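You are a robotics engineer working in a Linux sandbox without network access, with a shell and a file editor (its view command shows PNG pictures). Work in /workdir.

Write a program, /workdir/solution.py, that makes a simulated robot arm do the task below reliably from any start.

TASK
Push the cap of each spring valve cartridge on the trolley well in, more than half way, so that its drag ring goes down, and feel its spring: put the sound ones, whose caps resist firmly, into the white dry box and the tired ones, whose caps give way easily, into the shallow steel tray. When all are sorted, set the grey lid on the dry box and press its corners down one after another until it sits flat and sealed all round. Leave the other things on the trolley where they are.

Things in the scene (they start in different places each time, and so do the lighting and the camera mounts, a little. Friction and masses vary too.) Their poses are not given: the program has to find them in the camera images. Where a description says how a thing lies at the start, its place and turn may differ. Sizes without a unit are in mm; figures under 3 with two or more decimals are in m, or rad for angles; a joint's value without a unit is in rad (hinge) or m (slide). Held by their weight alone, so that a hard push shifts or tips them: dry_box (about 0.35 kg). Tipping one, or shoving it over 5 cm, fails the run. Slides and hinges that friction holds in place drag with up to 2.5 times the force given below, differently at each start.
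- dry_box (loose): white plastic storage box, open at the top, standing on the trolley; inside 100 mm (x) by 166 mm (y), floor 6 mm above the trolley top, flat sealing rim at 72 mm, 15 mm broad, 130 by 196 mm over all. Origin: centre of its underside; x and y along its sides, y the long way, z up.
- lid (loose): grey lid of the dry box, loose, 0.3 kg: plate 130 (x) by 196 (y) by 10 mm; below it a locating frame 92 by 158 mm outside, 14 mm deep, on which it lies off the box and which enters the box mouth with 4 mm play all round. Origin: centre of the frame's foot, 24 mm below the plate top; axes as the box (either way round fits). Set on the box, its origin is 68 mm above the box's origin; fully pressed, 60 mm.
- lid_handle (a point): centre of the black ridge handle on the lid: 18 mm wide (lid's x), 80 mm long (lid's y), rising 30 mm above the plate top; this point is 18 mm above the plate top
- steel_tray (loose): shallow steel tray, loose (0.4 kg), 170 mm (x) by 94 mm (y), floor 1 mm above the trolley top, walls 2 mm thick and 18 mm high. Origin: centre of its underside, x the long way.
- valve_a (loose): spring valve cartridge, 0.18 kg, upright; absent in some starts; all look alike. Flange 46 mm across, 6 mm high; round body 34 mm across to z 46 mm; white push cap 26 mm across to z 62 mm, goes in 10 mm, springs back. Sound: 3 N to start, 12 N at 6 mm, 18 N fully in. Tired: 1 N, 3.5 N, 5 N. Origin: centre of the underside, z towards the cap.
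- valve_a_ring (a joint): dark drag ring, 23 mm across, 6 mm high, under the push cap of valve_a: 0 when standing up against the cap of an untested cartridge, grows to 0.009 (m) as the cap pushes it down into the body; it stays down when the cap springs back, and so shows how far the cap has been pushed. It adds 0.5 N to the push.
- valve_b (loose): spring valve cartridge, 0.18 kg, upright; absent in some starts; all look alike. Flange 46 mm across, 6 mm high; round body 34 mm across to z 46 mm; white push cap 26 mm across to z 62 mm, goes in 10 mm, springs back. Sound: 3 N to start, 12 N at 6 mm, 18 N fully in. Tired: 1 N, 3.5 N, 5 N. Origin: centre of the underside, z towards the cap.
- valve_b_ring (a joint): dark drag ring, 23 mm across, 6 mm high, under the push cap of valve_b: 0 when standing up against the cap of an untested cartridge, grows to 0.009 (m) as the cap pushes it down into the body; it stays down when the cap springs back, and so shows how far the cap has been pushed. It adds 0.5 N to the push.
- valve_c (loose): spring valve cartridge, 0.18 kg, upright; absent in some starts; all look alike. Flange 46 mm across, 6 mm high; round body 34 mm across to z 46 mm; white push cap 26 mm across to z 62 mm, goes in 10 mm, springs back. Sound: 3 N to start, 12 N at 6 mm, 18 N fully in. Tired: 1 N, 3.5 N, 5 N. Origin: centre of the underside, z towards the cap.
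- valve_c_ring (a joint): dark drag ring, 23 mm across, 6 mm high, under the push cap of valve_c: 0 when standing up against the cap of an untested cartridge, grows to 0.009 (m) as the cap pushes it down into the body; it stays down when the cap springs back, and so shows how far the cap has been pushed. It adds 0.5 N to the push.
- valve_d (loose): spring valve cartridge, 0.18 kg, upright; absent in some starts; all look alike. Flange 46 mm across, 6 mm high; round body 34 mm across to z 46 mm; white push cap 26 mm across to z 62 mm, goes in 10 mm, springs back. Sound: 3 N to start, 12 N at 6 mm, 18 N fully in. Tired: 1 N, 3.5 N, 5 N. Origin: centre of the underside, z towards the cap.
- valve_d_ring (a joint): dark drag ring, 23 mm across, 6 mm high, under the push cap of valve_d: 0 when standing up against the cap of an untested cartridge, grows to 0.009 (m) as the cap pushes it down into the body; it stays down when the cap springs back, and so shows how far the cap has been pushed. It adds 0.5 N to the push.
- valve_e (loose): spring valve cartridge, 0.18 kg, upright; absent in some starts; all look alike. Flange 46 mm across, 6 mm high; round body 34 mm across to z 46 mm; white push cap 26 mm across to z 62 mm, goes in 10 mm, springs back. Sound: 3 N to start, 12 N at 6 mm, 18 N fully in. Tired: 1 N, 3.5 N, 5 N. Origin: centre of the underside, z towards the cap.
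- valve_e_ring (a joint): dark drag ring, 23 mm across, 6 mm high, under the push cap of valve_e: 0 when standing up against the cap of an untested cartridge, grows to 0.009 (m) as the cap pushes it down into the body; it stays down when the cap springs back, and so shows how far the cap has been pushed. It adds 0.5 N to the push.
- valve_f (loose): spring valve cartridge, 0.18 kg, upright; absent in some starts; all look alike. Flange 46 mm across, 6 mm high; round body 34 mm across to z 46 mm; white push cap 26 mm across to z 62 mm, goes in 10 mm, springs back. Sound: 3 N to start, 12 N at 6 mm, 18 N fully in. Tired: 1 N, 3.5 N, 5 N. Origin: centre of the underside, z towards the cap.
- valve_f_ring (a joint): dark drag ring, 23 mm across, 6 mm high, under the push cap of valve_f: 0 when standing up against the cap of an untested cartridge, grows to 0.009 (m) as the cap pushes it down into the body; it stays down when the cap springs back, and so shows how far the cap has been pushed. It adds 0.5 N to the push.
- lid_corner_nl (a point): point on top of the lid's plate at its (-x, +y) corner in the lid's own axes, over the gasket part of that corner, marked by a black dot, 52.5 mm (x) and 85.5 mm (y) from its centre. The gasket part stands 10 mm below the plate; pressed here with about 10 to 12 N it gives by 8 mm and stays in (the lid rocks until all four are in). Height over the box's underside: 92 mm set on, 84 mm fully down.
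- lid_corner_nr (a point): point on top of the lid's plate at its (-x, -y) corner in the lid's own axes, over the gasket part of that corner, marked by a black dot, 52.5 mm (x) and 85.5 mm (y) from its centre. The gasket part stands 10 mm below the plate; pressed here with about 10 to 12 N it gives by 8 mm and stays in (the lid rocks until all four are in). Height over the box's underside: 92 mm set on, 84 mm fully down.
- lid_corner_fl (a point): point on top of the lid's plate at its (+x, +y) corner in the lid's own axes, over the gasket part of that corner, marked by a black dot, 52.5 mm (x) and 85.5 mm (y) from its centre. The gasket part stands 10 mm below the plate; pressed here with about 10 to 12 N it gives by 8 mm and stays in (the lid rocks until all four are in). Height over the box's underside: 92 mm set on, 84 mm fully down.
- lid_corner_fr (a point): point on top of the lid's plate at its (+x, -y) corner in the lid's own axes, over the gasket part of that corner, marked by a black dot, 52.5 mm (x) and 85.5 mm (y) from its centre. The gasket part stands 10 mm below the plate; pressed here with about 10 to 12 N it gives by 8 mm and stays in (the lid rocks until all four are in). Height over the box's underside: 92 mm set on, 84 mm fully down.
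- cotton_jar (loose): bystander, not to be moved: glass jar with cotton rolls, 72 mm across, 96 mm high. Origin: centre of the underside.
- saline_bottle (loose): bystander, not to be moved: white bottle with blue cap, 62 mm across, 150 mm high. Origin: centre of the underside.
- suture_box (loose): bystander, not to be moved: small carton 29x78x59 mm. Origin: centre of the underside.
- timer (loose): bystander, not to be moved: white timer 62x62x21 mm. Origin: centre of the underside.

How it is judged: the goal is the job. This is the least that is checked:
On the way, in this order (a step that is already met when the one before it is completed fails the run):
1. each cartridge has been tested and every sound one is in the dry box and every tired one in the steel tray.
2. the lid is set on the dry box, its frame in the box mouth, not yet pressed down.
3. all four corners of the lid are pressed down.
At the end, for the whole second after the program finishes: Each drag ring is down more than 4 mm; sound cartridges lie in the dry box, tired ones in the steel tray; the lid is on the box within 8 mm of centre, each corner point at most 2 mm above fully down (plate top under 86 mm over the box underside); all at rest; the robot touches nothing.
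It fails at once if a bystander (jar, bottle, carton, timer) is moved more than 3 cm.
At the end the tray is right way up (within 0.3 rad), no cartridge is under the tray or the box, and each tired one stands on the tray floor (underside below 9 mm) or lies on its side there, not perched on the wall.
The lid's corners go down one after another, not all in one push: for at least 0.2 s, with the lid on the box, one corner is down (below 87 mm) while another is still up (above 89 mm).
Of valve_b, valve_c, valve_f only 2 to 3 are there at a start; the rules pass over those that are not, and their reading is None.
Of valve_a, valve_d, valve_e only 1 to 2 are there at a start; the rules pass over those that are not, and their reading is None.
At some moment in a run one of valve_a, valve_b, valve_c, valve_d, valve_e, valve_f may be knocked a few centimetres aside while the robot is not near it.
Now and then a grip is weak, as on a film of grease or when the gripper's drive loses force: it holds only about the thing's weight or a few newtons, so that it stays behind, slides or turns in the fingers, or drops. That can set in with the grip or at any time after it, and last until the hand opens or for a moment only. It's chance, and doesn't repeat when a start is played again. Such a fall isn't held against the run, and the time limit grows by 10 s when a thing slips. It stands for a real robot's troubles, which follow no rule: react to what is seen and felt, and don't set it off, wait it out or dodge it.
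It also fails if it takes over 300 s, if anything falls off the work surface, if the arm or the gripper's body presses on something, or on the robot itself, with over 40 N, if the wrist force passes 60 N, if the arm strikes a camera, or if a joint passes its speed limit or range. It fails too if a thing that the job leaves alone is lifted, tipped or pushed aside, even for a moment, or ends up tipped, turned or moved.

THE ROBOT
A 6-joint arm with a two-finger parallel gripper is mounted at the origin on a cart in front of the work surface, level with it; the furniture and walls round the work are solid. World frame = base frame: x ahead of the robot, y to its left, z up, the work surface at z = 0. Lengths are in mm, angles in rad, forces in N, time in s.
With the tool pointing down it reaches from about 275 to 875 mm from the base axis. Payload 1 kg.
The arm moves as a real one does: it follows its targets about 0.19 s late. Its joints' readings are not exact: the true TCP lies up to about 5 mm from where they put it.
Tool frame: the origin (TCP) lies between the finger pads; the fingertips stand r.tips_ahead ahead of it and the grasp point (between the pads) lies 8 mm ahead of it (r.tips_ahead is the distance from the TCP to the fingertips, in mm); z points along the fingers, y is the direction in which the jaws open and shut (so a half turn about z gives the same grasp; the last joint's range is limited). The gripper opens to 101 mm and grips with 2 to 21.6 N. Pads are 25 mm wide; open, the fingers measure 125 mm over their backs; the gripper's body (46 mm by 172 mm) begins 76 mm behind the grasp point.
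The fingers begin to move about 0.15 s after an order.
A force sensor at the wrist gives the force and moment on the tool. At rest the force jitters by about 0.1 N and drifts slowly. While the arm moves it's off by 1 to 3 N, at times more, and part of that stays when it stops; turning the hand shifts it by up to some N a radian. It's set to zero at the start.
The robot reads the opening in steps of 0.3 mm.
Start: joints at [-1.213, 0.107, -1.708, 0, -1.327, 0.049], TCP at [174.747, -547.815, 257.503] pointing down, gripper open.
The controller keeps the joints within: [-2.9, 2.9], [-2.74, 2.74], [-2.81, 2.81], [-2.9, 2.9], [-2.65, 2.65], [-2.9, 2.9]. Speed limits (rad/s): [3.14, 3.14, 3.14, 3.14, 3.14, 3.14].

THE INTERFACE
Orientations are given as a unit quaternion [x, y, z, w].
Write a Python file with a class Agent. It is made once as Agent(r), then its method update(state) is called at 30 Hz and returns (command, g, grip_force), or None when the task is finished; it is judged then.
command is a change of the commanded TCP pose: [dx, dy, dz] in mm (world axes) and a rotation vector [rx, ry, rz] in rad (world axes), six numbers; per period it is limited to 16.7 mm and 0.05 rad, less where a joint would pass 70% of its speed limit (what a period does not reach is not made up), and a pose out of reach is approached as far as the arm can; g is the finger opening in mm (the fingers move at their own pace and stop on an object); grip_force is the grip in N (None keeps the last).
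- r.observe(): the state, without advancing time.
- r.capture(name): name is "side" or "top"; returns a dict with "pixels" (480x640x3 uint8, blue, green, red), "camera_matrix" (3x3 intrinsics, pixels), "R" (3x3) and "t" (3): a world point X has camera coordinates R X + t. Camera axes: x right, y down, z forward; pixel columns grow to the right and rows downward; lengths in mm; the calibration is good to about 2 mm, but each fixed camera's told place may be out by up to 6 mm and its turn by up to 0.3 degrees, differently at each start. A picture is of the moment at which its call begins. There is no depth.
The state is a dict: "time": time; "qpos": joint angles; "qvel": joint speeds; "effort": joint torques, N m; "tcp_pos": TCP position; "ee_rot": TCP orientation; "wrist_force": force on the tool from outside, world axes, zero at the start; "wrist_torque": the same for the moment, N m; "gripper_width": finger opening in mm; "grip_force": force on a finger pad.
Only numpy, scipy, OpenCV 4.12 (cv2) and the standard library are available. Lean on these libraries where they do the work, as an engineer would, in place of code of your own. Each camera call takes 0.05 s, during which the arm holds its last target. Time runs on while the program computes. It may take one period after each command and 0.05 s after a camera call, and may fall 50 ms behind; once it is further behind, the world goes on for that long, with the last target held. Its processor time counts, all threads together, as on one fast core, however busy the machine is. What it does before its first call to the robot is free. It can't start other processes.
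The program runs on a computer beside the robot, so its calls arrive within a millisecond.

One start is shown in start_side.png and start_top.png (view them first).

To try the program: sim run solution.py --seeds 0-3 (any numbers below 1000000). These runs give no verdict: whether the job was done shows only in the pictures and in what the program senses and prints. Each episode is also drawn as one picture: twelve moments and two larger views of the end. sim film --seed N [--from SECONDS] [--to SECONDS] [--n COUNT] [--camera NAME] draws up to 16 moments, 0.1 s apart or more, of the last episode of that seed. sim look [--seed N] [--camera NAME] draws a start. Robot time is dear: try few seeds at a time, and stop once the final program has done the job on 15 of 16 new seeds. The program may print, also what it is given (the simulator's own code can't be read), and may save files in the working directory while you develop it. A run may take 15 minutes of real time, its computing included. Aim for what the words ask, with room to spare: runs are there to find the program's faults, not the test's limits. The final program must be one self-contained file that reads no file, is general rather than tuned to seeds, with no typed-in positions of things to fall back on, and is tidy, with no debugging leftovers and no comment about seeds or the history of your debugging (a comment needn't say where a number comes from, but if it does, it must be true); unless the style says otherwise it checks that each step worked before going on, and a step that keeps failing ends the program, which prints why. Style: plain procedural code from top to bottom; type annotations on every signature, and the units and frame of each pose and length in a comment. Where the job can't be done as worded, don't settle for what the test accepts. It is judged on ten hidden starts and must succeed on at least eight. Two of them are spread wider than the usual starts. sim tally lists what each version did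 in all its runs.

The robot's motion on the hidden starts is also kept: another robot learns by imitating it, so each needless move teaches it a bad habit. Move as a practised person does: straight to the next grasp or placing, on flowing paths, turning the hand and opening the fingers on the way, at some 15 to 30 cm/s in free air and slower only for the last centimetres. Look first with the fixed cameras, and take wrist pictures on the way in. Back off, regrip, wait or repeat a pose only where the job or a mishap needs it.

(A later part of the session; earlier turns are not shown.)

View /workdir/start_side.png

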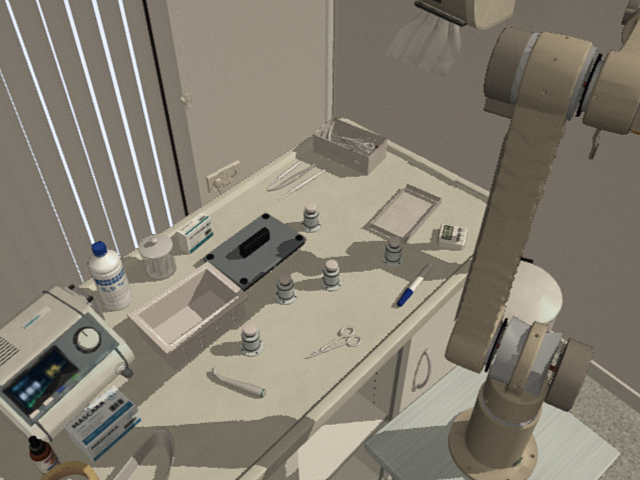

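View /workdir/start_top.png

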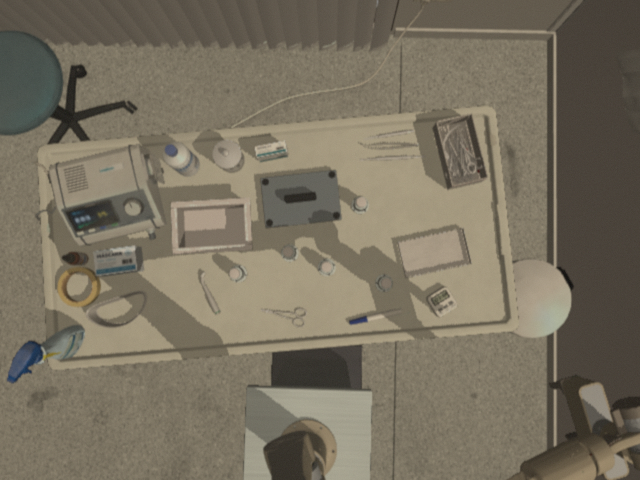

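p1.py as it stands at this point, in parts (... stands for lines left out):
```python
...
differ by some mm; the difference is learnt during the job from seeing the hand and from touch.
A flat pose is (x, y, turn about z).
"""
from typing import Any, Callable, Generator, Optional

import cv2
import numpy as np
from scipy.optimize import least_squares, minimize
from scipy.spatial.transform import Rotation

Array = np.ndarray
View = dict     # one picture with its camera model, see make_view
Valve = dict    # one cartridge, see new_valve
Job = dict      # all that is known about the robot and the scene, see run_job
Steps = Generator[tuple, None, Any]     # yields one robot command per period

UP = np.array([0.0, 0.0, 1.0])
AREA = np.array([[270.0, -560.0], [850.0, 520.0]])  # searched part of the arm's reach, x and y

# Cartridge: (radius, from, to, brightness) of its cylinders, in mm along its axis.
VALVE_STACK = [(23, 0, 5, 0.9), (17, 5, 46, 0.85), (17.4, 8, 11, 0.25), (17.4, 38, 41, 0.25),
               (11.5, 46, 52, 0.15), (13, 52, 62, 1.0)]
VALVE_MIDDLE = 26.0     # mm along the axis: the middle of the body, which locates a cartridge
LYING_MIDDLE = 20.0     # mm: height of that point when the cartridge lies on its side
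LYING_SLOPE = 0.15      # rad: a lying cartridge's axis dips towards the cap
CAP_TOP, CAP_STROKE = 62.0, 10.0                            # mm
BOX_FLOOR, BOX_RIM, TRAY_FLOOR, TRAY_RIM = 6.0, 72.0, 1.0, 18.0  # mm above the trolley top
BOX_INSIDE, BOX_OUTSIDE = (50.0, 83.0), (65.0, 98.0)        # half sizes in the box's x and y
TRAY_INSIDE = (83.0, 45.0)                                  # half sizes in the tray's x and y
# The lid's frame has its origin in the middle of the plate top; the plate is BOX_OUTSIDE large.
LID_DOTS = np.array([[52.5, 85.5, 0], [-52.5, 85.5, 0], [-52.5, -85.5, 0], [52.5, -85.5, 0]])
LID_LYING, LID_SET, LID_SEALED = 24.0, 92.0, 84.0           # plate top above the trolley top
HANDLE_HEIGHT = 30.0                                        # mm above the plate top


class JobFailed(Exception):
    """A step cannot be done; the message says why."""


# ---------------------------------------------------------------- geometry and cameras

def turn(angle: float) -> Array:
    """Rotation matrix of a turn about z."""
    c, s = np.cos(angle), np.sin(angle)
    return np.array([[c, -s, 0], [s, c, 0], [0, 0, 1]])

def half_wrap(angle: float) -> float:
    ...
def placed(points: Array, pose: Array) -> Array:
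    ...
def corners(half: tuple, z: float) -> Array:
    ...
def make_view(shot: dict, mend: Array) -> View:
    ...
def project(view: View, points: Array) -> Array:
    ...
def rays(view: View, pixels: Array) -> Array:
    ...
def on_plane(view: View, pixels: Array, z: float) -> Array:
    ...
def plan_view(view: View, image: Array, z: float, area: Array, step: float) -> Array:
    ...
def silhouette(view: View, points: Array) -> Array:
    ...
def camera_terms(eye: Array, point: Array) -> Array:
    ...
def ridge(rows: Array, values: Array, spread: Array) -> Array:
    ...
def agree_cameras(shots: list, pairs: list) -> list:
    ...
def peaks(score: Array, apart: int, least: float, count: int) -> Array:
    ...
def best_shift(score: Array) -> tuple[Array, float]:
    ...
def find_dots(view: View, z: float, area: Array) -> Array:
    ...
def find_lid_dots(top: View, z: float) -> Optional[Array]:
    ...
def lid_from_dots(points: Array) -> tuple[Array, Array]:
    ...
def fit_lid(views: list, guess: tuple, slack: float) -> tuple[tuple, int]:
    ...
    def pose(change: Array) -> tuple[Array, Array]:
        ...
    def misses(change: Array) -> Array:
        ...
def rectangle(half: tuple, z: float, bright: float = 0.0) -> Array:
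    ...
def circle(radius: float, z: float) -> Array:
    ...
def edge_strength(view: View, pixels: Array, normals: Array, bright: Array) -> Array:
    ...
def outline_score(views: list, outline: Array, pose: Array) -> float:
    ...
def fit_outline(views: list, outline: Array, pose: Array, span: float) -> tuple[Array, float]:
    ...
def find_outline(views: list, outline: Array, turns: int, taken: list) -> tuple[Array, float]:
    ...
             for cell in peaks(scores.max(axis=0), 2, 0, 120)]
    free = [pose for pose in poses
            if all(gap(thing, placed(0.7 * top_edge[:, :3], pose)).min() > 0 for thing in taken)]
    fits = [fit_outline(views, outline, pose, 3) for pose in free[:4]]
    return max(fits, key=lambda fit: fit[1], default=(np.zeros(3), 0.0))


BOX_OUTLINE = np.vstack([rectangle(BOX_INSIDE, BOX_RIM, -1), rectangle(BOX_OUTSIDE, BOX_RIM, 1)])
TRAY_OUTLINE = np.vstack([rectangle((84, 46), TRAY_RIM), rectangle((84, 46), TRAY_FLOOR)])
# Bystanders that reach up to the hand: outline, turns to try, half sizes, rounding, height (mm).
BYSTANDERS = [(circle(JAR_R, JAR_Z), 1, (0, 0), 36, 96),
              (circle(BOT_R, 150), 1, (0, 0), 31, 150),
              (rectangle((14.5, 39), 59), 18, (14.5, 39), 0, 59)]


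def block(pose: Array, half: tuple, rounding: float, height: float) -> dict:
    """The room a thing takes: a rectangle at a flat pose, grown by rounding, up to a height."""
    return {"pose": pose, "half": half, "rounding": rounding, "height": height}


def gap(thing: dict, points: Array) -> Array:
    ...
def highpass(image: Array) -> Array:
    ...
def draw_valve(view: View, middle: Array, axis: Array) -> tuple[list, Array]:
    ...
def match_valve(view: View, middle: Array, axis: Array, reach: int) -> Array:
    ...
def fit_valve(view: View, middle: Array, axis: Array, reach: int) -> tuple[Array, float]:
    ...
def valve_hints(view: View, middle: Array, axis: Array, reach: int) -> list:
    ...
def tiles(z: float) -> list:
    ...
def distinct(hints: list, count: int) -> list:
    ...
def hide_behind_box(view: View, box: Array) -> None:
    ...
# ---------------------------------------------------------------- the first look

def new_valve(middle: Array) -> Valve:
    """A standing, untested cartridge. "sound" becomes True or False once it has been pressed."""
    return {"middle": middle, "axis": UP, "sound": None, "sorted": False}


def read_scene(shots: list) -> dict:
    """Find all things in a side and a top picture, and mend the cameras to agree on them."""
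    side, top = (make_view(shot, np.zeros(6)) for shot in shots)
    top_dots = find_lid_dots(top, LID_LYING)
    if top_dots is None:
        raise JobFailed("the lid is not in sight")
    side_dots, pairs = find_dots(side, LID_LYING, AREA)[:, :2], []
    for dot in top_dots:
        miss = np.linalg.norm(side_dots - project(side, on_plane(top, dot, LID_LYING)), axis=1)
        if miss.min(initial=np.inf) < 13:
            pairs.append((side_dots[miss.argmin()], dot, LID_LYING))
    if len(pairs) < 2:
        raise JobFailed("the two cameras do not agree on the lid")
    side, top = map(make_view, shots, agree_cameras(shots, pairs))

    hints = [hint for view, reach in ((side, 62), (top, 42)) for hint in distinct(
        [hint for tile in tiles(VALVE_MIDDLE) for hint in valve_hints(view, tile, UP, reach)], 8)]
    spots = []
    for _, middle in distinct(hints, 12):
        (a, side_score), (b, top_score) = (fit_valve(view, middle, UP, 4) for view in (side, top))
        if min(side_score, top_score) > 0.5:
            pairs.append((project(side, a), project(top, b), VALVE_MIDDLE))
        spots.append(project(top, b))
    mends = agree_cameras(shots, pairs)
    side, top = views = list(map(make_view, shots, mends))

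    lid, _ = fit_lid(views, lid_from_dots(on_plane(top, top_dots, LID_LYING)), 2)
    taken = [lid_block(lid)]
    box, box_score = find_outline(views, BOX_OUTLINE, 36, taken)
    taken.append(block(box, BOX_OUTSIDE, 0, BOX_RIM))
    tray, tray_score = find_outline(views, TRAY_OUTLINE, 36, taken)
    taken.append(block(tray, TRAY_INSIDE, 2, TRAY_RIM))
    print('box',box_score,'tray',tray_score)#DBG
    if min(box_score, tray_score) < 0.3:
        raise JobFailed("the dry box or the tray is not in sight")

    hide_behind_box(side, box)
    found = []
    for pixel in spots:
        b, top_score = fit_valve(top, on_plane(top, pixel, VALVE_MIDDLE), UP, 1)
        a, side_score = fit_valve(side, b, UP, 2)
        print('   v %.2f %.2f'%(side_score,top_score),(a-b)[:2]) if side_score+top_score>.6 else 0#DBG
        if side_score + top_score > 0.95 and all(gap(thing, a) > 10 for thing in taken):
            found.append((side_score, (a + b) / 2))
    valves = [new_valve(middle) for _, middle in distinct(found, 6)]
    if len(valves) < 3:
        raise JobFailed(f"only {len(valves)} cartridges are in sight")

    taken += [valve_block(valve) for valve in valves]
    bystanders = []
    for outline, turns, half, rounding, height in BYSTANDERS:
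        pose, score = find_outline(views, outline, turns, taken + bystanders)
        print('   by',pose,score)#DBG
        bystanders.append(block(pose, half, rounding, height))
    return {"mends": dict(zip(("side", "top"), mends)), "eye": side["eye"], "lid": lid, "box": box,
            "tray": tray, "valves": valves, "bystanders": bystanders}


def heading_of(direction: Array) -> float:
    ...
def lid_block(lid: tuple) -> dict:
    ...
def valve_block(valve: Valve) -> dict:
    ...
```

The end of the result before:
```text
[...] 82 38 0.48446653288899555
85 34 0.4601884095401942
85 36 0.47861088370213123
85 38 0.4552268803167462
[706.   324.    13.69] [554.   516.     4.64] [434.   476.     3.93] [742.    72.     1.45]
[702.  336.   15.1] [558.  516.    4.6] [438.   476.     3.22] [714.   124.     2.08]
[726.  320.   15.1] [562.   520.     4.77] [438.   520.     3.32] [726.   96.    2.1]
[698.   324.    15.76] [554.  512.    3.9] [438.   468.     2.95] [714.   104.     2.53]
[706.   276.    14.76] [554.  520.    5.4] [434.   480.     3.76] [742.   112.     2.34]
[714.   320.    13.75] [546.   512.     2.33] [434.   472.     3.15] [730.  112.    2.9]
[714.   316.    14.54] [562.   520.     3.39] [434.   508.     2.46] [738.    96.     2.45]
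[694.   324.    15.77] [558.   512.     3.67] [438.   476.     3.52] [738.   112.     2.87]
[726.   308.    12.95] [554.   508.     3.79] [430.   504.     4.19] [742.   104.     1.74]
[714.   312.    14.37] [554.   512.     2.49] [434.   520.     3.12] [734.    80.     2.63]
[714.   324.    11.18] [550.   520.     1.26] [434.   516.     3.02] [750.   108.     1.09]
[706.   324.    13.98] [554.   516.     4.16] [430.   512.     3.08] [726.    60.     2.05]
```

```bash
cd /workdir; python3 - <<'E'
s=open('p1.py').read()
s=s.replace('''(17.4, 8, 11, 0.25), (17.4, 38, 41, 0.25),
               (11.5, 46, 52, 0.15)''','''(17.3, 10, 13, 0.2), (17.3, 38, 41, 0.2),
               (11.5, 46, 52, 0.05)''').replace("(23, 0, 5, 0.9)","(23, 0, 5, 0.85)")
a=s.index("BOX_OUTLINE = "); b=s.index("def block(")
s=s[:a]+'''# The rim's edges show 2 mm below its top.
BOX_OUTLINE = np.vstack([rectangle(BOX_INSIDE, BOX_RIM - 2, -1),
                         rectangle(BOX_OUTSIDE, BOX_RIM - 2, 1)])
TRAY_OUTLINE = np.vstack([rectangle((84, 46), TRAY_RIM), rectangle((84, 46), TRAY_FLOOR)])


'''+s[b:]
a=s.index("    taken += [valve_block"); b=s.index('    return {"mends"')
s=s[:a]+'''    bystanders = find_bystanders(views, taken + [valve_block(valve) for valve in valves])
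'''+s[b:]
s=s.replace('''def read_scene(''','''def find_bystanders(views: list, taken: list) -> list:
    """Blocks of the bystanders that reach up to the hand: the bottle, the jar and the carton."""
    step, cap_height = 4.0, 143.0   # mm a cell; mm: the middle of the bottle's blue cap
    blue = []
    for view in views:
        flat = plan_view(view, view["colour"], cap_height, AREA, step)
        share = np.maximum(flat[..., 0] - flat[..., 1], 0) / (flat.sum(axis=2) + 60)
        blue.append(cv2.GaussianBlur(share, (0, 0), 2))
    found = [block(np.r_[AREA[0] + step * cell, 0], (0, 0), 31, 150)
             for cell in peaks(np.minimum(*blue), 5, 0.06, 1)]
    jar, _ = find_outline(views, circle(36, 76), 1, taken + found)
    found.append(block(jar, (0, 0), 36, 96))
    carton, _ = find_outline(views, rectangle((14.5, 39), 59, 1), 18, taken + found)
    return found + [block(carton, (14.5, 39), 0, 59)]


def read_scene(''')
s=s.replace("side_score + top_score > 0.95","side_score + top_score > 1.18")
open('p1.py','w').write(s)
E
cat > p2.py <<'E'


# ---------------------------------------------------------------- seeing the hand

def hand_outlines(view: View, state: dict) -> list:
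    """Pixel outlines of the gripper's body and its two fingertips, as the joint readings say."""
    arc = [(10.3 + 11 * np.cos(a), 74 + 11 * np.sin(a)) for a in np.linspace(0, np.pi / 2, 4)]
    solids = [[(sx * x, sy * y, z) for x, y in arc for sx in (1, -1) for sy in (1, -1)
               for z in (-76, -139)]]   # tool frame
    solids += [[(x, side * (state["gripper_width"] / 2 + y), z)
                for x in (-12.4, 12.4) for y in (0, 7.3) for z in (19, -3)] for side in (1, -1)]
    rotation = Rotation.from_quat(state["ee_rot"])
    return [silhouette(view, rotation.apply(solid) + state["tcp_pos"]) for solid in solids]


def find_hand(view: View, state: dict) -> tuple[Array, float]:
    """How many pixels the hand shows away from where its readings put it, and the edge score."""
    outlines = hand_outlines(view, state)
    marks = []
    for index, outline in enumerate(outlines):
        spacing = 1.2 if index else 3.0     # pixels: the fingertips count for more
        others = outlines[:index] + outlines[index + 1:]
        for a, b in zip(outline, np.roll(outline, -1, axis=0)):
            length = np.linalg.norm(b - a)
            outward = np.array([b[1] - a[1], a[0] - b[0]]) / length
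            if outward[1] < -0.45:  # upper edges run into the rest of the arm
                continue
            for s in np.arange(spacing / 2, length, spacing):
                pixel = a + (b - a) * s / length
                if all(cv2.pointPolygonTest(other, pixel.tolist(), True) < -0.5 for other in others):
                    marks.append([*pixel, *outward])
    marks = np.array(marks)
    shift = np.zeros(2)
    for step, reach in ((1.0, 10), (0.3, 4)):
        grid = np.arange(-reach, reach + 1) * step
        shifts = shift + np.dstack(np.meshgrid(grid, grid))[:, :, None]
        strength = edge_strength(view, marks[:, :2] + shifts, marks[:, 2:], np.zeros(len(marks)))
        cells, score = best_shift(strength.mean(axis=2))
        shift += step * cells
    return shift, score


# ---------------------------------------------------------------- scene frame to arm frame

ARM_SPREAD = np.array([4, 4, 4, 0.003, 0.003, 0.004, 3, 1, 1])  # mm and rad, see arm_terms


def arm_terms(job: Job, point: Array) -> Array:
    """How a point's arm coordinates differ from its scene ones, per unknown (3 x 9).

    The unknowns: what is left to mend of the side camera, and a plane of height errors.
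    """
    terms = np.zeros((3, 9))
    terms[:2, :6] = camera_terms(job["eye"], point)
    terms[2, 6:] = 1, *(point[:2] - AREA.mean(axis=0)) / 300
    return terms


def to_arm(job: Job, point: Array) -> Array:
    """A scene point in the arm frame."""
    return point + arm_terms(job, point) @ job["arm_error"]


def to_scene(job: Job, point: Array) -> Array:
    """An arm frame point in the scene frame."""
    return point - arm_terms(job, point) @ job["arm_error"]


def learn(job: Job, rows: Array, values: Array) -> None:
    """Take in measurements (mm) of the difference between the frames."""
    print('      learn %.2f'%job['state']['time'],np.round(values,1),'surprise',np.round(values-rows@job['arm_error'],1))#DBG
    job["rows"], job["values"] = np.vstack([job["rows"], rows]), np.r_[job["values"], values]
    job["arm_error"] = ridge(job["rows"], job["values"], ARM_SPREAD)


def learn_height(job: Job, point: Array, felt_z: float) -> None:
    """Take in that a scene point was felt at this height in the arm frame."""
    learn(job, arm_terms(job, point)[2:], np.array([felt_z - point[2]]))


def learn_from_hand(job: Job, side: View) -> None:
    """Take in where the side picture shows the hand, if it shows it clearly."""
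    shift, score = find_hand(side, side["state"])
    print('      hand',shift.round(1),round(score,2),tips(job,side['state']).round(0))#DBG
    if score > 0.45:
        told = tips(job, side["state"])
        seen = on_plane(side, project(side, told) + shift, told[2])
        terms, ray = arm_terms(job, seen), seen - job["eye"]
        learn(job, terms[:2] - np.outer(ray[:2] / ray[2], terms[2]), (told - seen)[:2])


def look(job: Job, name: str) -> View:
    """Take a picture; the robot's state at that moment goes with it."""
    state = job["robot"].observe()
    return make_view(job["robot"].capture(name), job["mends"][name]) | {"state": state}


# ---------------------------------------------------------------- room for the hand

def walls(pose: Array, inside: tuple, thickness: float, height: float) -> list:
    """The four walls of a container as blocks."""
    x, y, t = *inside, thickness / 2
    parts = [((x + t, 0), (t, y + 2 * t)), ((0, y + t), (x + 2 * t, t))]
    return [block(np.r_[placed(np.r_[centre, 0] * side, pose)[:2], pose[2]], half, 0, height)
            for centre, half in parts for side in (1, -1)]


def obstacles(job: Job, but: Any) -> list:
    """Blocks of all known things but one, which is a cartridge or the lid."""
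    things = walls(job["box"], BOX_INSIDE, 15, BOX_RIM) + walls(job["tray"], TRAY_INSIDE, 2, TRAY_RIM)
    things += [valve_block(valve) for valve in job["valves"] if valve is not but]
    return things + job["bystanders"] + ([] if but is job["lid"] else [lid_block(job["lid"])])


def footprints(shape: Array, poses: Array) -> Array:
    """Points (m x 2, own frame) put at each of n flat poses: n x m x 2."""
    flat = (shape[:, 0] + 1j * shape[:, 1]) * np.exp(1j * poses[:, 2:])
    return np.dstack([flat.real, flat.imag]) + poses[:, None, :2]


def finger_shape(opening: float) -> Array:
    """Points round the fingers, seen from above, in the tool's x and y."""
    return np.array([(x, side * (opening / 2 + y)) for x in (-12.5, 0, 12.5) for y in (0, 14)
                     for side in (1, -1)])


def crowding(things: list, prints: Array, z: float, wanted: float) -> Array:
    """For each footprint, by how many mm it lacks the wanted gap to things higher than z."""
    low, high = prints.min(axis=(0, 1)), prints.max(axis=(0, 1))
    near = np.linalg.norm(high - low) / 2 + wanted
    lack = np.zeros(len(prints))
    for thing in things:
        if thing["height"] > z and gap(thing, (low + high) / 2) < near:
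            lack = np.maximum(lack, wanted - gap(thing, prints).min(axis=1))
    return lack


def hand_cost(job: Job, poses: Array, z: float, opening: float, but: Valve) -> Array:
    """How awkward each flat pose of the hand is with the fingertips at height z."""
    things = obstacles(job, but)
    body = footprints(np.array([(x, y) for x in (-23, 23) for y in (-86, -43, 43, 86)]), poses)
    # Tall equipment may stand to the left and right of the job's things.
    outside = np.maximum(job["span"][0] - body[..., 1], body[..., 1] - job["span"][1]).max(axis=1)
    wrist = abs(poses[:, 2] - np.arctan2(poses[:, 1], poses[:, 0]))
    return (crowding(things, footprints(finger_shape(opening), poses), z - 4, 8)
            + crowding(things, body, z + 75, 15) + 0.3 * np.maximum(outside, 0)
            + 1.5 * abs(poses[:, 2] - job["yaw"]) + 1000 * (wrist > WRIST_RANGE))


def travel_height(job: Job, goal: Array, yaw: float, shape: Array, but: Any) -> float:
    """The height at which a shape that moves with the hand clears all on the way to a goal."""
    share = np.linspace(0, 1, 40)[:, None]
    start = np.r_[to_scene(job, job["target"])[:2], job["yaw"]]
    swept = footprints(shape, start + share * (np.r_[goal[:2], yaw] - start))
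    heights = [thing["height"] for thing in obstacles(job, but) if gap(thing, swept).min() < 10]
    return max(heights + [LOW_CLUTTER]) + 12


# ---------------------------------------------------------------- moving
# The hand always points down. Its place is that of the point between the fingertips, and its
# yaw is the turn of the tool's x axis about z. job["target"] is in the arm frame.

def tips(job: Job, state: dict) -> Array:
    """Where the readings put the fingertips, in the arm frame."""
    return state["tcp_pos"] + Rotation.from_quat(state["ee_rot"]).apply(UP) * job["robot"].tips_ahead


def hand_at(job: Job) -> Array:
    """Where the fingertips are now."""
    return to_scene(job, tips(job, job["state"]))


def smooth(share: Array) -> Array:
    """Ease from 0 to 1 as share goes from 0 to 1."""
    share = np.clip(share, 0, 1)
    return share * share * (3 - 2 * share)


def bend(a: Array, corner: Array, b: Array) -> Array:
    """Points of a curve from a to b that rounds a corner."""
    u = np.linspace(0, 1, 25)[:, None]
    return (1 - u) ** 2 * a + 2 * u * (1 - u) * corner + u ** 2 * b


def route(start: Array, goal: Array, clear: float) -> Array:
    """Points from start to goal that move sideways only above the height clear (arm frame)."""
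    aside = (goal - start) * [1, 1, 0]
    distance = np.linalg.norm(aside)
    if distance < 15:
        u = np.linspace(0, 1, 40)[:, None]
        return start + u * (goal - start) * UP + smooth(u / 0.5) * aside
    lead = aside * min(0.5, 90 / distance)
    arch = min(25.0, distance / 7)
    points, apex = [start], min(start[2], clear + arch)
    if start[2] < clear:
        apex = clear + arch
        points += list(bend(np.r_[start[:2], max(start[2], clear - 5)], np.r_[start[:2], apex],
                            np.r_[start[:2], apex] + lead))
    corner = np.r_[goal[:2], max(apex, goal[2])]
    before = corner - lead + UP * (points[-1][2] - corner[2]) * np.linalg.norm(lead) / distance
    return np.vstack(points + [bend(before, corner, np.r_[goal[:2], max(goal[2], clear - 5)]), goal])


def set_course(job: Job, goal: Array, yaw: float, clear: float, creep: float = 0.0,
               creep_speed: float = 25.0) -> None:
    """Plan the way to a goal, over the height clear; the last creep mm go at creep_speed mm/s."""
    arm_goal = to_arm(job, goal)
    clear += arm_goal[2] - goal[2]
    corners_ = route(job["target"], arm_goal, clear)
    run = np.r_[0, np.cumsum(np.linalg.norm(np.diff(corners_, axis=0), axis=1) + 1e-6)]
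    s = np.linspace(0, run[-1], int(run[-1]) + 5)
    points = np.column_stack([np.interp(s, run, column) for column in corners_.T])
    high = s[points[:, 2] >= clear - 6]
    first, last = (high[0], high[-1]) if len(high) > 10 else (0, s[-1] / 2)
    yaws = job["yaw"] + (yaw - job["yaw"]) * smooth((s - first) / (last - first))
    heading = np.gradient(points, s, axis=0)
    curving = gaussian_filter1d(np.linalg.norm(np.gradient(heading, s, axis=0), axis=1), 3)
    limit = np.minimum(np.sqrt(1.5 * ACCELERATION / (curving + 1e-9)),
                       TURN_SPEED / (abs(np.gradient(yaws, s)) + 1e-9))
    limit = np.minimum(limit, np.where(s >= s[-1] - creep, creep_speed, SPEED))
    braking = np.minimum.accumulate((limit ** 2 + 2 * ACCELERATION * s)[::-1])[::-1]
    job["course"] = {"s": s, "poses": np.c_[points, yaws], "done": 0.0,
                     "speed": np.sqrt(braking - 2 * ACCELERATION * s)}
    job["velocity"] = heading[0] * max(0.0, job["velocity"] @ heading[0])


def send(job: Job, pose: Array) -> Steps:
    """Command the hand to (x, y, z, yaw) in the arm frame, for one period."""
    move, yaw_change = pose[:3] - job["target"], pose[3] - job["yaw"]
    job["target"], job["yaw"] = pose[:3], pose[3]
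    yield np.r_[move, 0, 0, yaw_change], job["opening"], GRIP_FORCE


def hold(job: Job, until: Callable[[], bool], longest: float) -> Steps:
    """Keep the target until something comes true or longest s have passed; tell which."""
    job["velocity"] = np.zeros(3)
    end = job["state"]["time"] + longest
    while not until():
        if job["state"]["time"] >= end:
            return False
        yield from send(job, np.r_[job["target"], job["yaw"]])
    return True


def settle(job: Job, within: float) -> Steps:
    """Let the arm catch up with its target to within so many mm."""
    yield from hold(job, lambda: np.linalg.norm(tips(job, job["state"]) - job["target"]) < within, 0.6)


def drive(job: Job, until: Callable[[], bool]) -> Steps:
    """Follow the course; True as soon as something comes true, False at the course's end."""
    course = job["course"]
    while not until():
        if course["done"] >= course["s"][-1]:
            return False
        speed = np.linalg.norm(job["velocity"])
        speed = min(speed + ACCELERATION * PERIOD,
                    np.interp(course["done"] + 0.5 * speed * PERIOD, course["s"], course["speed"]))
        course["done"] += speed * PERIOD
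        pose = np.array([np.interp(course["done"], course["s"], c) for c in course["poses"].T])
        job["velocity"] = (pose[:3] - job["target"]) / PERIOD
        yield from send(job, pose)
    return True


def never() -> bool:
    """The condition for driving to the end of a course."""
    return False


def target_within(job: Job, distance: float) -> Callable[[], bool]:
    """The condition that the target is within a level distance of the course's end."""
    return lambda: np.linalg.norm(job["course"]["poses"][-1, :2] - job["target"][:2]) < distance


def target_above(job: Job, z: float) -> Callable[[], bool]:
    """The condition that the target is above a height."""
    return lambda: to_scene(job, job["target"])[2] > z


def rise_to(job: Job, z: float) -> None:
    """Plan the way straight up to a height."""
    set_course(job, np.r_[to_scene(job, job["target"])[:2], z], job["yaw"], z)


def upward_force(job: Job) -> float:
    """The wrist's upward force, with its unknown offset."""
    return job["state"]["wrist_force"][2]


def width(job: Job) -> float:
    """The finger opening."""
    return job["state"]["gripper_width"]


def feel_down(job: Job, free_above: float, limit: float, until: Callable[[], bool]) -> Steps:
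    """Follow the course down until the hand is pushed back with limit N or something comes true.

    The force's offset is taken while the hand is still above the height free_above. Returns the
    felt (arm frame height, force) pairs.
    """
    forces, felt = [upward_force(job)], []

    def stopped() -> bool:
        push = upward_force(job) - np.median(forces[-7:])
        if hand_at(job)[2] > free_above:
            forces.append(upward_force(job))
            push -= BUMP_MARGIN
        felt.append((tips(job, job["state"])[2], push))
        return push > limit or until()

    if not (yield from drive(job, stopped)):
        yield from hold(job, stopped, 0.3)
    job["velocity"] = np.zeros(3)
    # The arm runs late: take back the part of the descent that it has not yet made.
    if felt[-1][1] > limit:
        height = min(felt[-1][0], job["target"][2] + 10)
        yield from send(job, np.r_[job["target"][:2], max(height, job["target"][2]), job["yaw"]])
    print('      felt %.2f'%job['state']['time'],' '.join('%.1f:%.1f'%f for f in felt[-30:]))#DBG
    return np.array(felt)


def close_fingers(job: Job) -> Steps:
    """Close the fingers and wait until they have stopped."""
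    job["opening"] = 0.0
    widths, start = [], width(job)

    def stopped() -> bool:
        widths.append(width(job))
        return len(widths) > 2 and widths[-1] < start - 3 and widths[-3] - widths[-1] < 0.5

    yield from hold(job, stopped, 1.2)
    print('      closed %.2f'%job['state']['time'],width(job),job['state']['grip_force'])#DBG


def open_fingers(job: Job, opening: float) -> Steps:
    """Open the fingers and wait until they have begun to let go."""
    job["opening"], start = opening, width(job)
    yield from hold(job, lambda: width(job) > min(start + 1, opening - 2), 0.6)


# ---------------------------------------------------------------- the cartridges

def track_valves(job: Job, side: View, held: Optional[Valve]) -> list:
    """Update the standing cartridges outside the box from a side picture; return those seen."""
    hide_behind_box(side, job["box"])
    told = tips(job, side["state"])
    shift = project(side, to_scene(job, told)) - project(side, told)
    for outline in hand_outlines(side, side["state"]):
        cv2.fillConvexPoly(side["seen"], np.rint(outline + shift).astype(int), 0)
    seen, missed = [], []
    for valve in job["valves"]:
        if valve is not held and valve["axis"][2] > 0.5 and not inside(job, "box", valve["middle"]):
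            middle, score = fit_valve(side, valve["middle"], UP, 3)
            print('      track',valve['middle'].round(0),(middle-valve['middle'])[:2].round(1),round(score,2))#DBG
            if score > 0.55:
                valve["middle"] = middle
            (seen if score > 0.55 else missed).append(valve)
    for valve in missed:
        for score, middle in distinct(valve_hints(side, valve["middle"], UP, 45), 6):
            if score > 0.58 and all(np.linalg.norm(other["middle"] - middle) > 30
                                    for other in job["valves"] if other is not valve):
                print('      KNOCKED',valve['middle'],middle,score)#DBG
                valve["middle"] = middle
                seen.append(valve)
                break
    return seen


def inside(job: Job, name: str, point: Array) -> bool:
    """Whether a point is over the floor of the "box" or the "tray"."""
    return gap(block(job[name], BOX_INSIDE if name == "box" else TRAY_INSIDE, 0, 0), point) < 0


def grip_height(valve: Valve) -> float:
    """The height of the fingertips when they hold a cartridge's body."""
    return valve["middle"][2] - (2.0 if valve["axis"][2] > 0.5 else 12.0)


def pick_yaw(job: Job, valve: Valve) -> float:
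    """The yaw at which the fingers have room round a cartridge, with little turning."""
    if valve["axis"][2] > 0.5:
        yaws = job["yaw"] + np.radians(np.arange(-120, 121, 5))
    else:
        yaws = job["yaw"] + half_wrap(heading_of(valve["axis"]) - job["yaw"]) + np.pi * np.arange(-1, 2)
    poses = np.c_[np.tile(valve["middle"][:2], (len(yaws), 1)), yaws]
    to_box = abs(half_wrap(yaws - job["box"][2] - np.pi / 2))
    cost = hand_cost(job, poses, grip_height(valve), PICK_OPENING, valve) + 1.6 * to_box
    return yaws[cost.argmin()]


def go_to_valve(job: Job, valve: Valve, opening: float) -> Steps:
    """Come in over a cartridge, looking at it and at the hand on the way. Returns the yaw."""
    def aim() -> float:
        over = np.r_[valve["middle"][:2], valve_block(valve)["height"] + 14]
        yaw = pick_yaw(job, valve)
        clear = travel_height(job, over, yaw, finger_shape(opening), None)
        set_course(job, over, yaw, max(clear, over[2] + 12))
        return yaw

    yaw = aim()
    yield from drive(job, target_above(job, job["release_above"]))
    job["opening"] = opening
    for distance in (20, 0):
        yield from drive(job, target_within(job, distance))
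        if distance == 0:
            yield from settle(job, 4)
        expected, side = valve["middle"], look(job, "side")
        learn_from_hand(job, side)
        if valve["axis"][2] < 0.5 or inside(job, "box", expected):
            return yaw
        if any(valve is other for other in track_valves(job, side, None)):
            if np.linalg.norm(valve["middle"] - expected) > 8:
                yaw = aim()
                yield from drive(job, target_within(job, 3))
            return yaw
    raise Mishap("a cartridge is not where it was")


def test_valve(job: Job, valve: Valve, yaw: float) -> Steps:
    """Push the cap in with the closed fingertips and tell from its force whether it is sound."""
    cap = valve["middle"] + (CAP_TOP - VALVE_MIDDLE) * UP
    doubt = 3.0 if job["touched"] else 7.0  # mm: how far off the arm's height may be
    set_course(job, cap - (CAP_STROKE + doubt + 4) * UP, yaw, cap[2] + 10,
               CAP_STROKE + 2 * doubt + 5, PRESS_SPEED)
    felt = yield from feel_down(job, cap[2] + doubt - 1.5, TEST_FORCE, never)
    end, force = felt[-1]
    if force < TEST_FORCE:
        raise Mishap("no cap was felt")
    before = felt[(felt[:, 0] > end + 1.5) & (felt[:, 0] < end + 3.5), 1]
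    valve["sound"] = bool(before.mean() > 7.5)
    depth = (force - 4) / 1.5 if valve["sound"] else CAP_STROKE
    print('   TEST',valve['sound'],before.mean(),depth)#DBG
    learn_height(job, cap, end + depth)
    job["touched"] = True
    job["opening"] = PICK_OPENING
    rise_to(job, cap[2] + 2)
    yield from drive(job, never)


def grasp_valve(job: Job, valve: Valve, yaw: float) -> Steps:
    """Lower the open fingers round a cartridge's body and close them."""
    top = valve_block(valve)["height"]
    yield from hold(job, lambda: width(job) > 22, 1.0)
    set_course(job, np.r_[valve["middle"][:2], grip_height(valve)], yaw, top + 6, 3, 40)
    felt = yield from feel_down(job, top + 4, BUMP_FORCE, target_within_end(job))
    if felt[-1, 1] > BUMP_FORCE:
        raise Mishap("the fingers ran into something")
    yield from close_fingers(job)
    if not 30 < width(job) < 49:
        raise Mishap("the fingers missed the cartridge")


def target_within_end(job: Job) -> Callable[[], bool]:
    """The condition that the whole course has been commanded."""
    return lambda: job["course"]["done"] >= job["course"]["s"][-1]


def valve_shape(valve: Valve, yaw: float) -> Array:
    """Points round a cartridge, seen from above, in the x and y of a hand with this yaw."""
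    if valve["axis"][2] > 0.5:
        return circle(23, 0)[::2, :2]
    outline = [(along, side * radius, 0) for along, radius in ((-28, 23), (-20, 23), (0, 18),
               (20, 17), (37, 13), (-28, 8), (37, 0)) for side in (1, -1)]
    return (np.array(outline) @ turn(heading_of(valve["axis"]) - yaw).T)[:, :2]


def choose_place(job: Job, valve: Valve) -> tuple[Array, float]:
    """Where the fingertips put the held cartridge down, and their yaw there."""
    if valve["sound"]:  # the ends first, so that three fit in a row
        pose, floor, wanted, outward = job["box"], BOX_FLOOR, 7.0, 0.03
        spots = [(x, y, 0) for x in (-9, 0, 9) for y in (-53, -46, -30, -15, -8, 0, 8, 15, 30, 46, 53)]
        square = pose[2] + np.pi / 2
        yaws = job["yaw"] + half_wrap(square - job["yaw"]) + np.pi / 2 * np.arange(-2, 3)
    else:
        pose, floor, wanted, outward = job["tray"], TRAY_FLOOR, 17.0, 0.03
        spots = [(x, 0, 0) for x in (-42, -30, 0, 30, 42)]
        yaws = job["yaw"] + np.radians(np.arange(-105, 106, 15))
    poses = np.array([[*spot[:2], yaw] for spot in placed(np.array(spots, float), pose) for yaw in yaws])
    standing = valve["axis"][2] > 0.5
    z = floor + grip_height(valve) - valve["middle"][2] + (VALVE_MIDDLE if standing else LYING_MIDDLE)
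    prints = footprints(valve_shape(valve, job["yaw"]), poses)
    cost = (2 * crowding(obstacles(job, valve), prints, 0, wanted)
            + hand_cost(job, poses, z, DROP_OPENING, valve)
            - outward * np.minimum(np.linalg.norm(poses[:, :2] - pose[:2], axis=1), 53)
            + 0.003 * np.linalg.norm(poses[:, :2] - valve["middle"][:2], axis=1))
    best = poses[cost.argmin()]
    return np.r_[best[:2], z], best[2]


def carry_valve(job: Job, valve: Valve) -> Steps:
    """Carry the held cartridge to its container, set it down by feel and let go."""
    goal, yaw = choose_place(job, valve)
    middle_above_tips = valve["middle"][2] - grip_height(valve)
    hang = (VALVE_MIDDLE if valve["axis"][2] > 0.5 else LYING_MIDDLE) - middle_above_tips
    turned = yaw - job["yaw"]
    shape = np.vstack([valve_shape(valve, job["yaw"]), finger_shape(34)])
    clear = travel_height(job, goal, yaw, shape, valve) + hang
    set_course(job, goal - 3 * UP, yaw, clear, 8, 30)

    def dropped() -> bool:
        return width(job) < 15

    yield from drive(job, lambda: dropped() or target_within(job, 3)())
    if not dropped():
        felt = yield from feel_down(job, goal[2] + 4, SET_DOWN_FORCE, dropped)
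    if dropped():
        valve["middle"] = np.r_[hand_at(job)[:2], valve["middle"][2]]
        raise Mishap("a cartridge slipped out of the fingers")
    valve["middle"] = goal + middle_above_tips * UP
    valve["axis"] = turn(turned) @ valve["axis"]
    job["release_above"] = valve_block(valve)["height"] + 3
    job["opening"] = DROP_OPENING
    yield from open_fingers(job, DROP_OPENING)
    track_valves(job, look(job, "side"), valve)
    valve["sorted"] = True


def sort_valves(job: Job) -> Steps:
    """Test and sort the cartridges, always the nearest one next."""
    while waiting := [valve for valve in job["valves"] if not valve["sorted"]]:
        valve = min(waiting, key=lambda one: np.linalg.norm(one["middle"] - job["target"]))
        untested = valve["sound"] is None
        yaw = yield from go_to_valve(job, valve, 0.0 if untested else PICK_OPENING)
        if untested:
            yield from test_valve(job, valve, yaw)
        yield from grasp_valve(job, valve, yaw)
        yield from carry_valve(job, valve)


# ---------------------------------------------------------------- the lid

def grasp_lid(job: Job) -> Steps:
    """Take the lid by its handle, at a yaw from which the wrist can turn it to suit the box."""
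    origin, rotation = job["lid"]
    grip = origin + rotation[:, 2] * 17 - 11 * UP
    heading = heading_of(rotation[:, 0])
    yaws = job["yaw"] + half_wrap(heading + np.pi / 2 - job["yaw"]) + np.pi * np.arange(-1, 2)
    wrist = np.maximum(abs(yaws - heading_of(grip)),
                       abs(yaws + half_wrap(job["box"][2] - heading) - heading_of(job["box"])))
    yaw = yaws[np.argmin(abs(yaws - job["yaw"]) + 1000 * (wrist > WRIST_RANGE))]
    clear = travel_height(job, grip, yaw, finger_shape(DROP_OPENING), None)
    set_course(job, grip, yaw, clear + 5, 3, 40)
    yield from drive(job, target_above(job, job["release_above"]))
    job["opening"] = DROP_OPENING
    yield from drive(job, target_within(job, 25))
    learn_from_hand(job, look(job, "side"))
    set_course(job, grip, yaw, origin[2] + HANDLE_HEIGHT + 8, 3, 40)
    felt = yield from feel_down(job, origin[2] + HANDLE_HEIGHT + 4, BUMP_FORCE, target_within_end(job))
    if felt[-1, 1] > BUMP_FORCE:
        raise Mishap("the fingers ran into the lid")
    yield from close_fingers(job)
    if not 14 < width(job) < 24:
        raise Mishap("the fingers missed the lid's handle")


def lid_misfit(job: Job) -> Array:
    """How far the corners of the lid's frame are from their places, along the box's x and y."""
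    origin, rotation = job["lid"]
    askew = half_wrap(heading_of(rotation[:, 0]) - job["box"][2])
    off = (origin[:2] - job["box"][:2]) @ turn(job["box"][2])[:2, :2]
    print('      misfit',off.round(1),round(askew,3),origin[2].round(1),(rotation[:2,2]*100).round(1))#DBG
    return abs(off) + abs(askew) * np.array([79, 46])


def place_lid(job: Job) -> Steps:
    """Carry the held lid over the box, line it up by sight, set it down lightly and let go."""
    heading = heading_of(job["lid"][1][:, 0])
    turned = half_wrap(job["box"][2] - heading)
    goal, yaw = np.r_[job["box"][:2], LID_SET + 6], job["yaw"] + turned
    shape = rectangle(BOX_OUTSIDE[::-1], 0)[::3, :2]
    clear = travel_height(job, goal, yaw, shape, job["lid"]) + 6 + LID_LYING
    set_course(job, goal + 18 * UP, yaw, clear)

    def dropped() -> bool:
        return width(job) < 10

    if not (yield from drive(job, dropped)):
        yield from settle(job, 1.5)
    if dropped():
        raise Mishap("the lid slipped out of the fingers")
    views = [look(job, "side"), look(job, "top")]
    hand = to_scene(job, tips(job, views[0]["state"]))
    (origin, rotation), dots = fit_lid(views, (hand - 6 * UP, turn(heading + turned)), 4)
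    print('   HELD',dots,(origin-hand).round(1),(rotation[:2,2]*100).round(1),half_wrap(job["box"][2] - heading_of(rotation[:, 0])))#DBG
    if dots >= 3:
        goal[:2] += (hand - origin - 17 * rotation[:, 2])[:2]
        yaw += half_wrap(job["box"][2] - heading_of(rotation[:, 0]))
    set_course(job, goal - 4 * UP, yaw, clear, 12, 25)
    yield from feel_down(job, goal[2] + 7, LID_FORCE, dropped)
    job["lid"] = np.r_[job["box"][:2], LID_SET], turn(heading + turned)
    yield from open_fingers(job, DROP_OPENING)


def corner_order(job: Job) -> Array:
    """The lid's dots in order round the lid, short side first."""
    origin, rotation = job["lid"]
    return origin + LID_DOTS @ turn(heading_of(rotation[:, 0])).T


def press_corners(job: Job) -> Steps:
    """Press the lid's corners down one after another."""
    for index, dot in enumerate(corner_order(job)):
        goal = np.r_[dot[:2], LID_SEALED - 6]
        if index == 0:
            set_course(job, np.r_[dot[:2], LID_SET + 14], job["yaw"], LID_SET + HANDLE_HEIGHT + 8)
            yield from drive(job, target_above(job, LID_SET + HANDLE_HEIGHT + 3))
            job["opening"] = 0.0
            yield from drive(job, never)
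            job["lid"], dots = fit_lid([look(job, "side"), look(job, "top")], job["lid"], 4)
            print('   SET',dots,lid_misfit(job))#DBG
        set_course(job, goal, job["yaw"], LID_SET + 16, 24, PRESS_SPEED)
        yield from feel_down(job, LID_SET + 9, SEAL_FORCE, never)
    rise_to(job, LID_SET + 50)
    yield from drive(job, never)
    yield from settle(job, 3)
    job["lid"], dots = fit_lid([look(job, "side"), look(job, "top")], job["lid"], 6)
    print('   END',dots,lid_misfit(job))#DBG


# ---------------------------------------------------------------- the job

def run_job(job: Job) -> Steps:
    """The whole job, from the first look to the sealed box."""
    robot = job["robot"]
    job.update(read_scene([robot.capture("side"), robot.capture("top")]))
    things = np.vstack([placed(corners(thing["half"], 0), thing["pose"])
                        for thing in obstacles(job, None) if not any(thing is b for b in job["bystanders"])])
    state = job["state"] = robot.observe()
    job.update(
        target=tips(job, state),    # commanded fingertip place, arm frame
        yaw=heading_of(Rotation.from_quat(state["ee_rot"]).apply([1, 0, 0])),   # commanded
        velocity=np.zeros(3),       # of the target, mm/s
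        opening=0.0,                # commanded
        release_above=0.0,          # height to which the fingers stay open after letting go
        span=(things[:, 1].min() - 25, things[:, 1].max()),     # y range of the job's things
        rows=np.zeros((0, 9)), values=np.zeros(0), arm_error=np.zeros(9), touched=False)
    print('start',state['time'],state['tcp_pos'],job['yaw'])#DBG
    yield from sort_valves(job)
    yield from grasp_lid(job)
    yield from place_lid(job)
    yield from press_corners(job)


class Agent:
    """Hands the job's commands to the robot, one each period."""

    def __init__(self, r: Any) -> None:
        cv2.setNumThreads(1)
        self.job: Job = {"robot": r}
        self.steps = run_job(self.job)

    def update(self, state: dict) -> Optional[tuple]:
        self.job["state"] = state
        try:
            return next(self.steps, None)
        except JobFailed as reason:
            print(f"Stopped: {reason}")
            return None
E
python3 - <<'E'
s=open('/workdir/p1.py').read()
s=s.replace('''

class JobFailed(Exception):
    """A step cannot be done; the message says why."""
''','''LOW_CLUTTER = 25.0      # mm: the timer and the instruments lying about stay below this

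PERIOD = 1 / 30                                             # s
SPEED, PRESS_SPEED, ACCELERATION = 280.0, 20.0, 900.0       # mm/s, mm/s, mm/s^2
TURN_SPEED = 1.25                                           # rad/s
WRIST_RANGE = 2.6       # rad: the hand's yaw may differ this much from its bearing from the base
PICK_OPENING, DROP_OPENING = 52.0, 44.0                     # mm
GRIP_FORCE = 21.6                                           # N
TEST_FORCE, SEAL_FORCE = 14.0, 30.0                         # N: where pressing stops
SET_DOWN_FORCE, LID_FORCE = 4.5, 5.5                        # N: taken for touching down
BUMP_FORCE, BUMP_MARGIN = 10.0, 5.0     # N: an unforeseen touch; added while the hand is fast


class JobFailed(Exception):
    """A step cannot be done; the message says why."""


class Mishap(JobFailed):
    """A step went wrong in a way that a fresh look and another try may put right."""
''').replace("from scipy.optimize","from scipy.ndimage import gaussian_filter1d\nfrom scipy.optimize")
open('/workdir/work.py','w').write(s+open('/workdir/p2.py').read())
E
cat > dev.py <<'E'
import pickle, hashlib, traceback, numpy as np
G={}
exec(compile(open('/workdir/work.py').read(),'work.py','exec'),G)
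np.set_printoptions(precision=2,suppress=True,linewidth=200)
class Rec:
    def __init__(s,r): s.r=r; s.tips_ahead=r.tips_ahead; s.pics=[]
    def observe(s): return s.r.observe()
    def capture(s,n):
        st=s.r.observe(); c=s.r.capture(n); s.pics.append((n,st,c)); return c
class Agent:
    def __init__(s,r): s.r=Rec(r); s.a=G['Agent'](s.r); s.log=[]
    def update(s,st):
        try: c=s.a.update(st)
        except Exception: print(traceback.format_exc()); c=None
        j=s.a.job
        s.log.append((st,j.get('target'),j.get('yaw'),j.get('opening')))
        if c is None:
            name=hashlib.md5(s.r.pics[0][2]['t'].tobytes()).hexdigest()[:5]
            print('LOG',name)
            pickle.dump((s.log,s.r.pics,{k:v for k,v in j.items() if k!='robot'}),open('/workdir/data/r_%s.pkl'%name,'wb'))
        return c
E
sim run dev.py --seeds 1
```

```text
seed 1: ran (13.07 s, 0.95 s of it while the program computed)
  peaks (forces smoothed over 0.04 s; joint_speed as a share of its limit): {'wrist_N': 15.11, 'joint_speed': 0.22}
  printed:
    box 0.6233336315309833 tray 0.6276411548929699
       v 0.74 0.74 [-0.27  0.16]
       v 0.77 0.77 [0.07 0.01]
       v 0.74 0.75 [ 0.56 -0.71]
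       v 0.14 0.51 [2.41 0.18]
       v 0.26 0.54 [ 5.55 -4.73]
       v 0.23 0.42 [-4.65  5.16]
       v 0.11 0.51 [-3.24  3.43]
    start 1.05 [ 173.33 -541.87  249.72] -1.2626318181449072
          hand [0.9 2.6] 0.7 [ 473. -187.  133.]
          learn 3.08 [ 7.2 -4.3] surprise [ 7.2 -4.3]
          track [630. 170.  26.] [0. 0.] 0.77
          track [ 512. -134.   26.] [-0.3 -0.1] 0.66
          track [504.   5.  26.] [ 0.3 -0.4] 0.76
          felt 4.97 71.8:-4.7 71.0:-4.8 70.1:-4.7 69.2:-5.3 68.3:-0.1 67.5:-0.1 66.8:0.0 66.0:-0.2 65.3:0.1 64.7:2.2 64.8:3.1 64.9:3.5 64.5:4.6 63.9:5.1 63.4:5.6 62.9:6.7 62.5:7.0 62.1:7.6 61.8:8.4 61.4:8.9 61.0:9.3 60.7:9.9 60.3:10.7 59.9:11.2 59.5:11.9 59.2:12.5 58.8:13.0 58.8:13.0 58.4:13.7 58.0:14.1
       TEST True 9.987082838424215 6.738794044348375
          learn 4.97 [2.8] surprise [1.8]
          felt 5.77 68.4:0.0 69.3:-5.0 70.5:-4.7 71.5:-4.6 72.0:-4.3 71.9:-4.5 71.2:-4.3 69.9:-3.9 67.8:-0.0 64.6:0.5 60.4:-0.0 55.5:-0.9 50.3:-0.8 45.6:-1.5
          closed 6.17 33.528000000000006 21.601640582084656
          felt 8.90 130.9:-4.7 127.2:-4.7 122.9:-5.3 118.0:-5.1 112.3:-4.5 105.7:-4.9 98.3:-5.4 90.3:-6.4 82.2:-6.8 74.5:-6.4 67.6:-5.7 61.8:-5.8 57.0:-4.8 53.3:-5.0 50.5:-5.2 48.6:-5.0 47.1:-4.6 46.0:-4.4 45.0:-4.5 43.9:-4.7 43.9:-4.8 42.8:-4.7 41.6:-5.0 41.1:-4.3 41.1:-2.5 41.0:-0.5 41.1:-0.1 41.0:0.7 41.0:-0.3 41.0:-1.5
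          track [630. 170.  26.] [ 0.1 -0. ] 0.73
          track [504.   5.  26.] [ 0.  -0.1] 0.76
          hand [1.3 1.8] 0.75 [575. 167. 116.]
          learn 10.02 [ 5.9 -0.7] surprise [-1.2  1.4]
          track [630. 170.  26.] [-0.1  0. ] 0.78
          track [504.   5.  26.] [-0.  0.] 0.76
          felt 11.77 71.7:-4.9 71.2:-4.9 70.7:-4.6 70.2:-4.7 69.5:-4.5 68.7:-4.9 67.7:-4.8 66.7:-5.1 65.8:-5.3 65.0:0.7 64.7:1.3 64.7:1.8 64.5:2.2 64.0:2.2 63.2:2.5 62.3:2.8 61.5:3.2 60.9:3.1 60.3:3.4 59.7:3.7 59.7:3.7 59.1:4.1 58.3:4.4 57.7:4.3 57.2:4.6 56.8:4.8 56.6:4.7 56.5:4.8 56.3:4.8 56.2:5.0
    Stopped: no cap was felt
    LOG f9e6f
seed 1 drawn, picture: /workdir/pics/film_14_1.png
1 run
```

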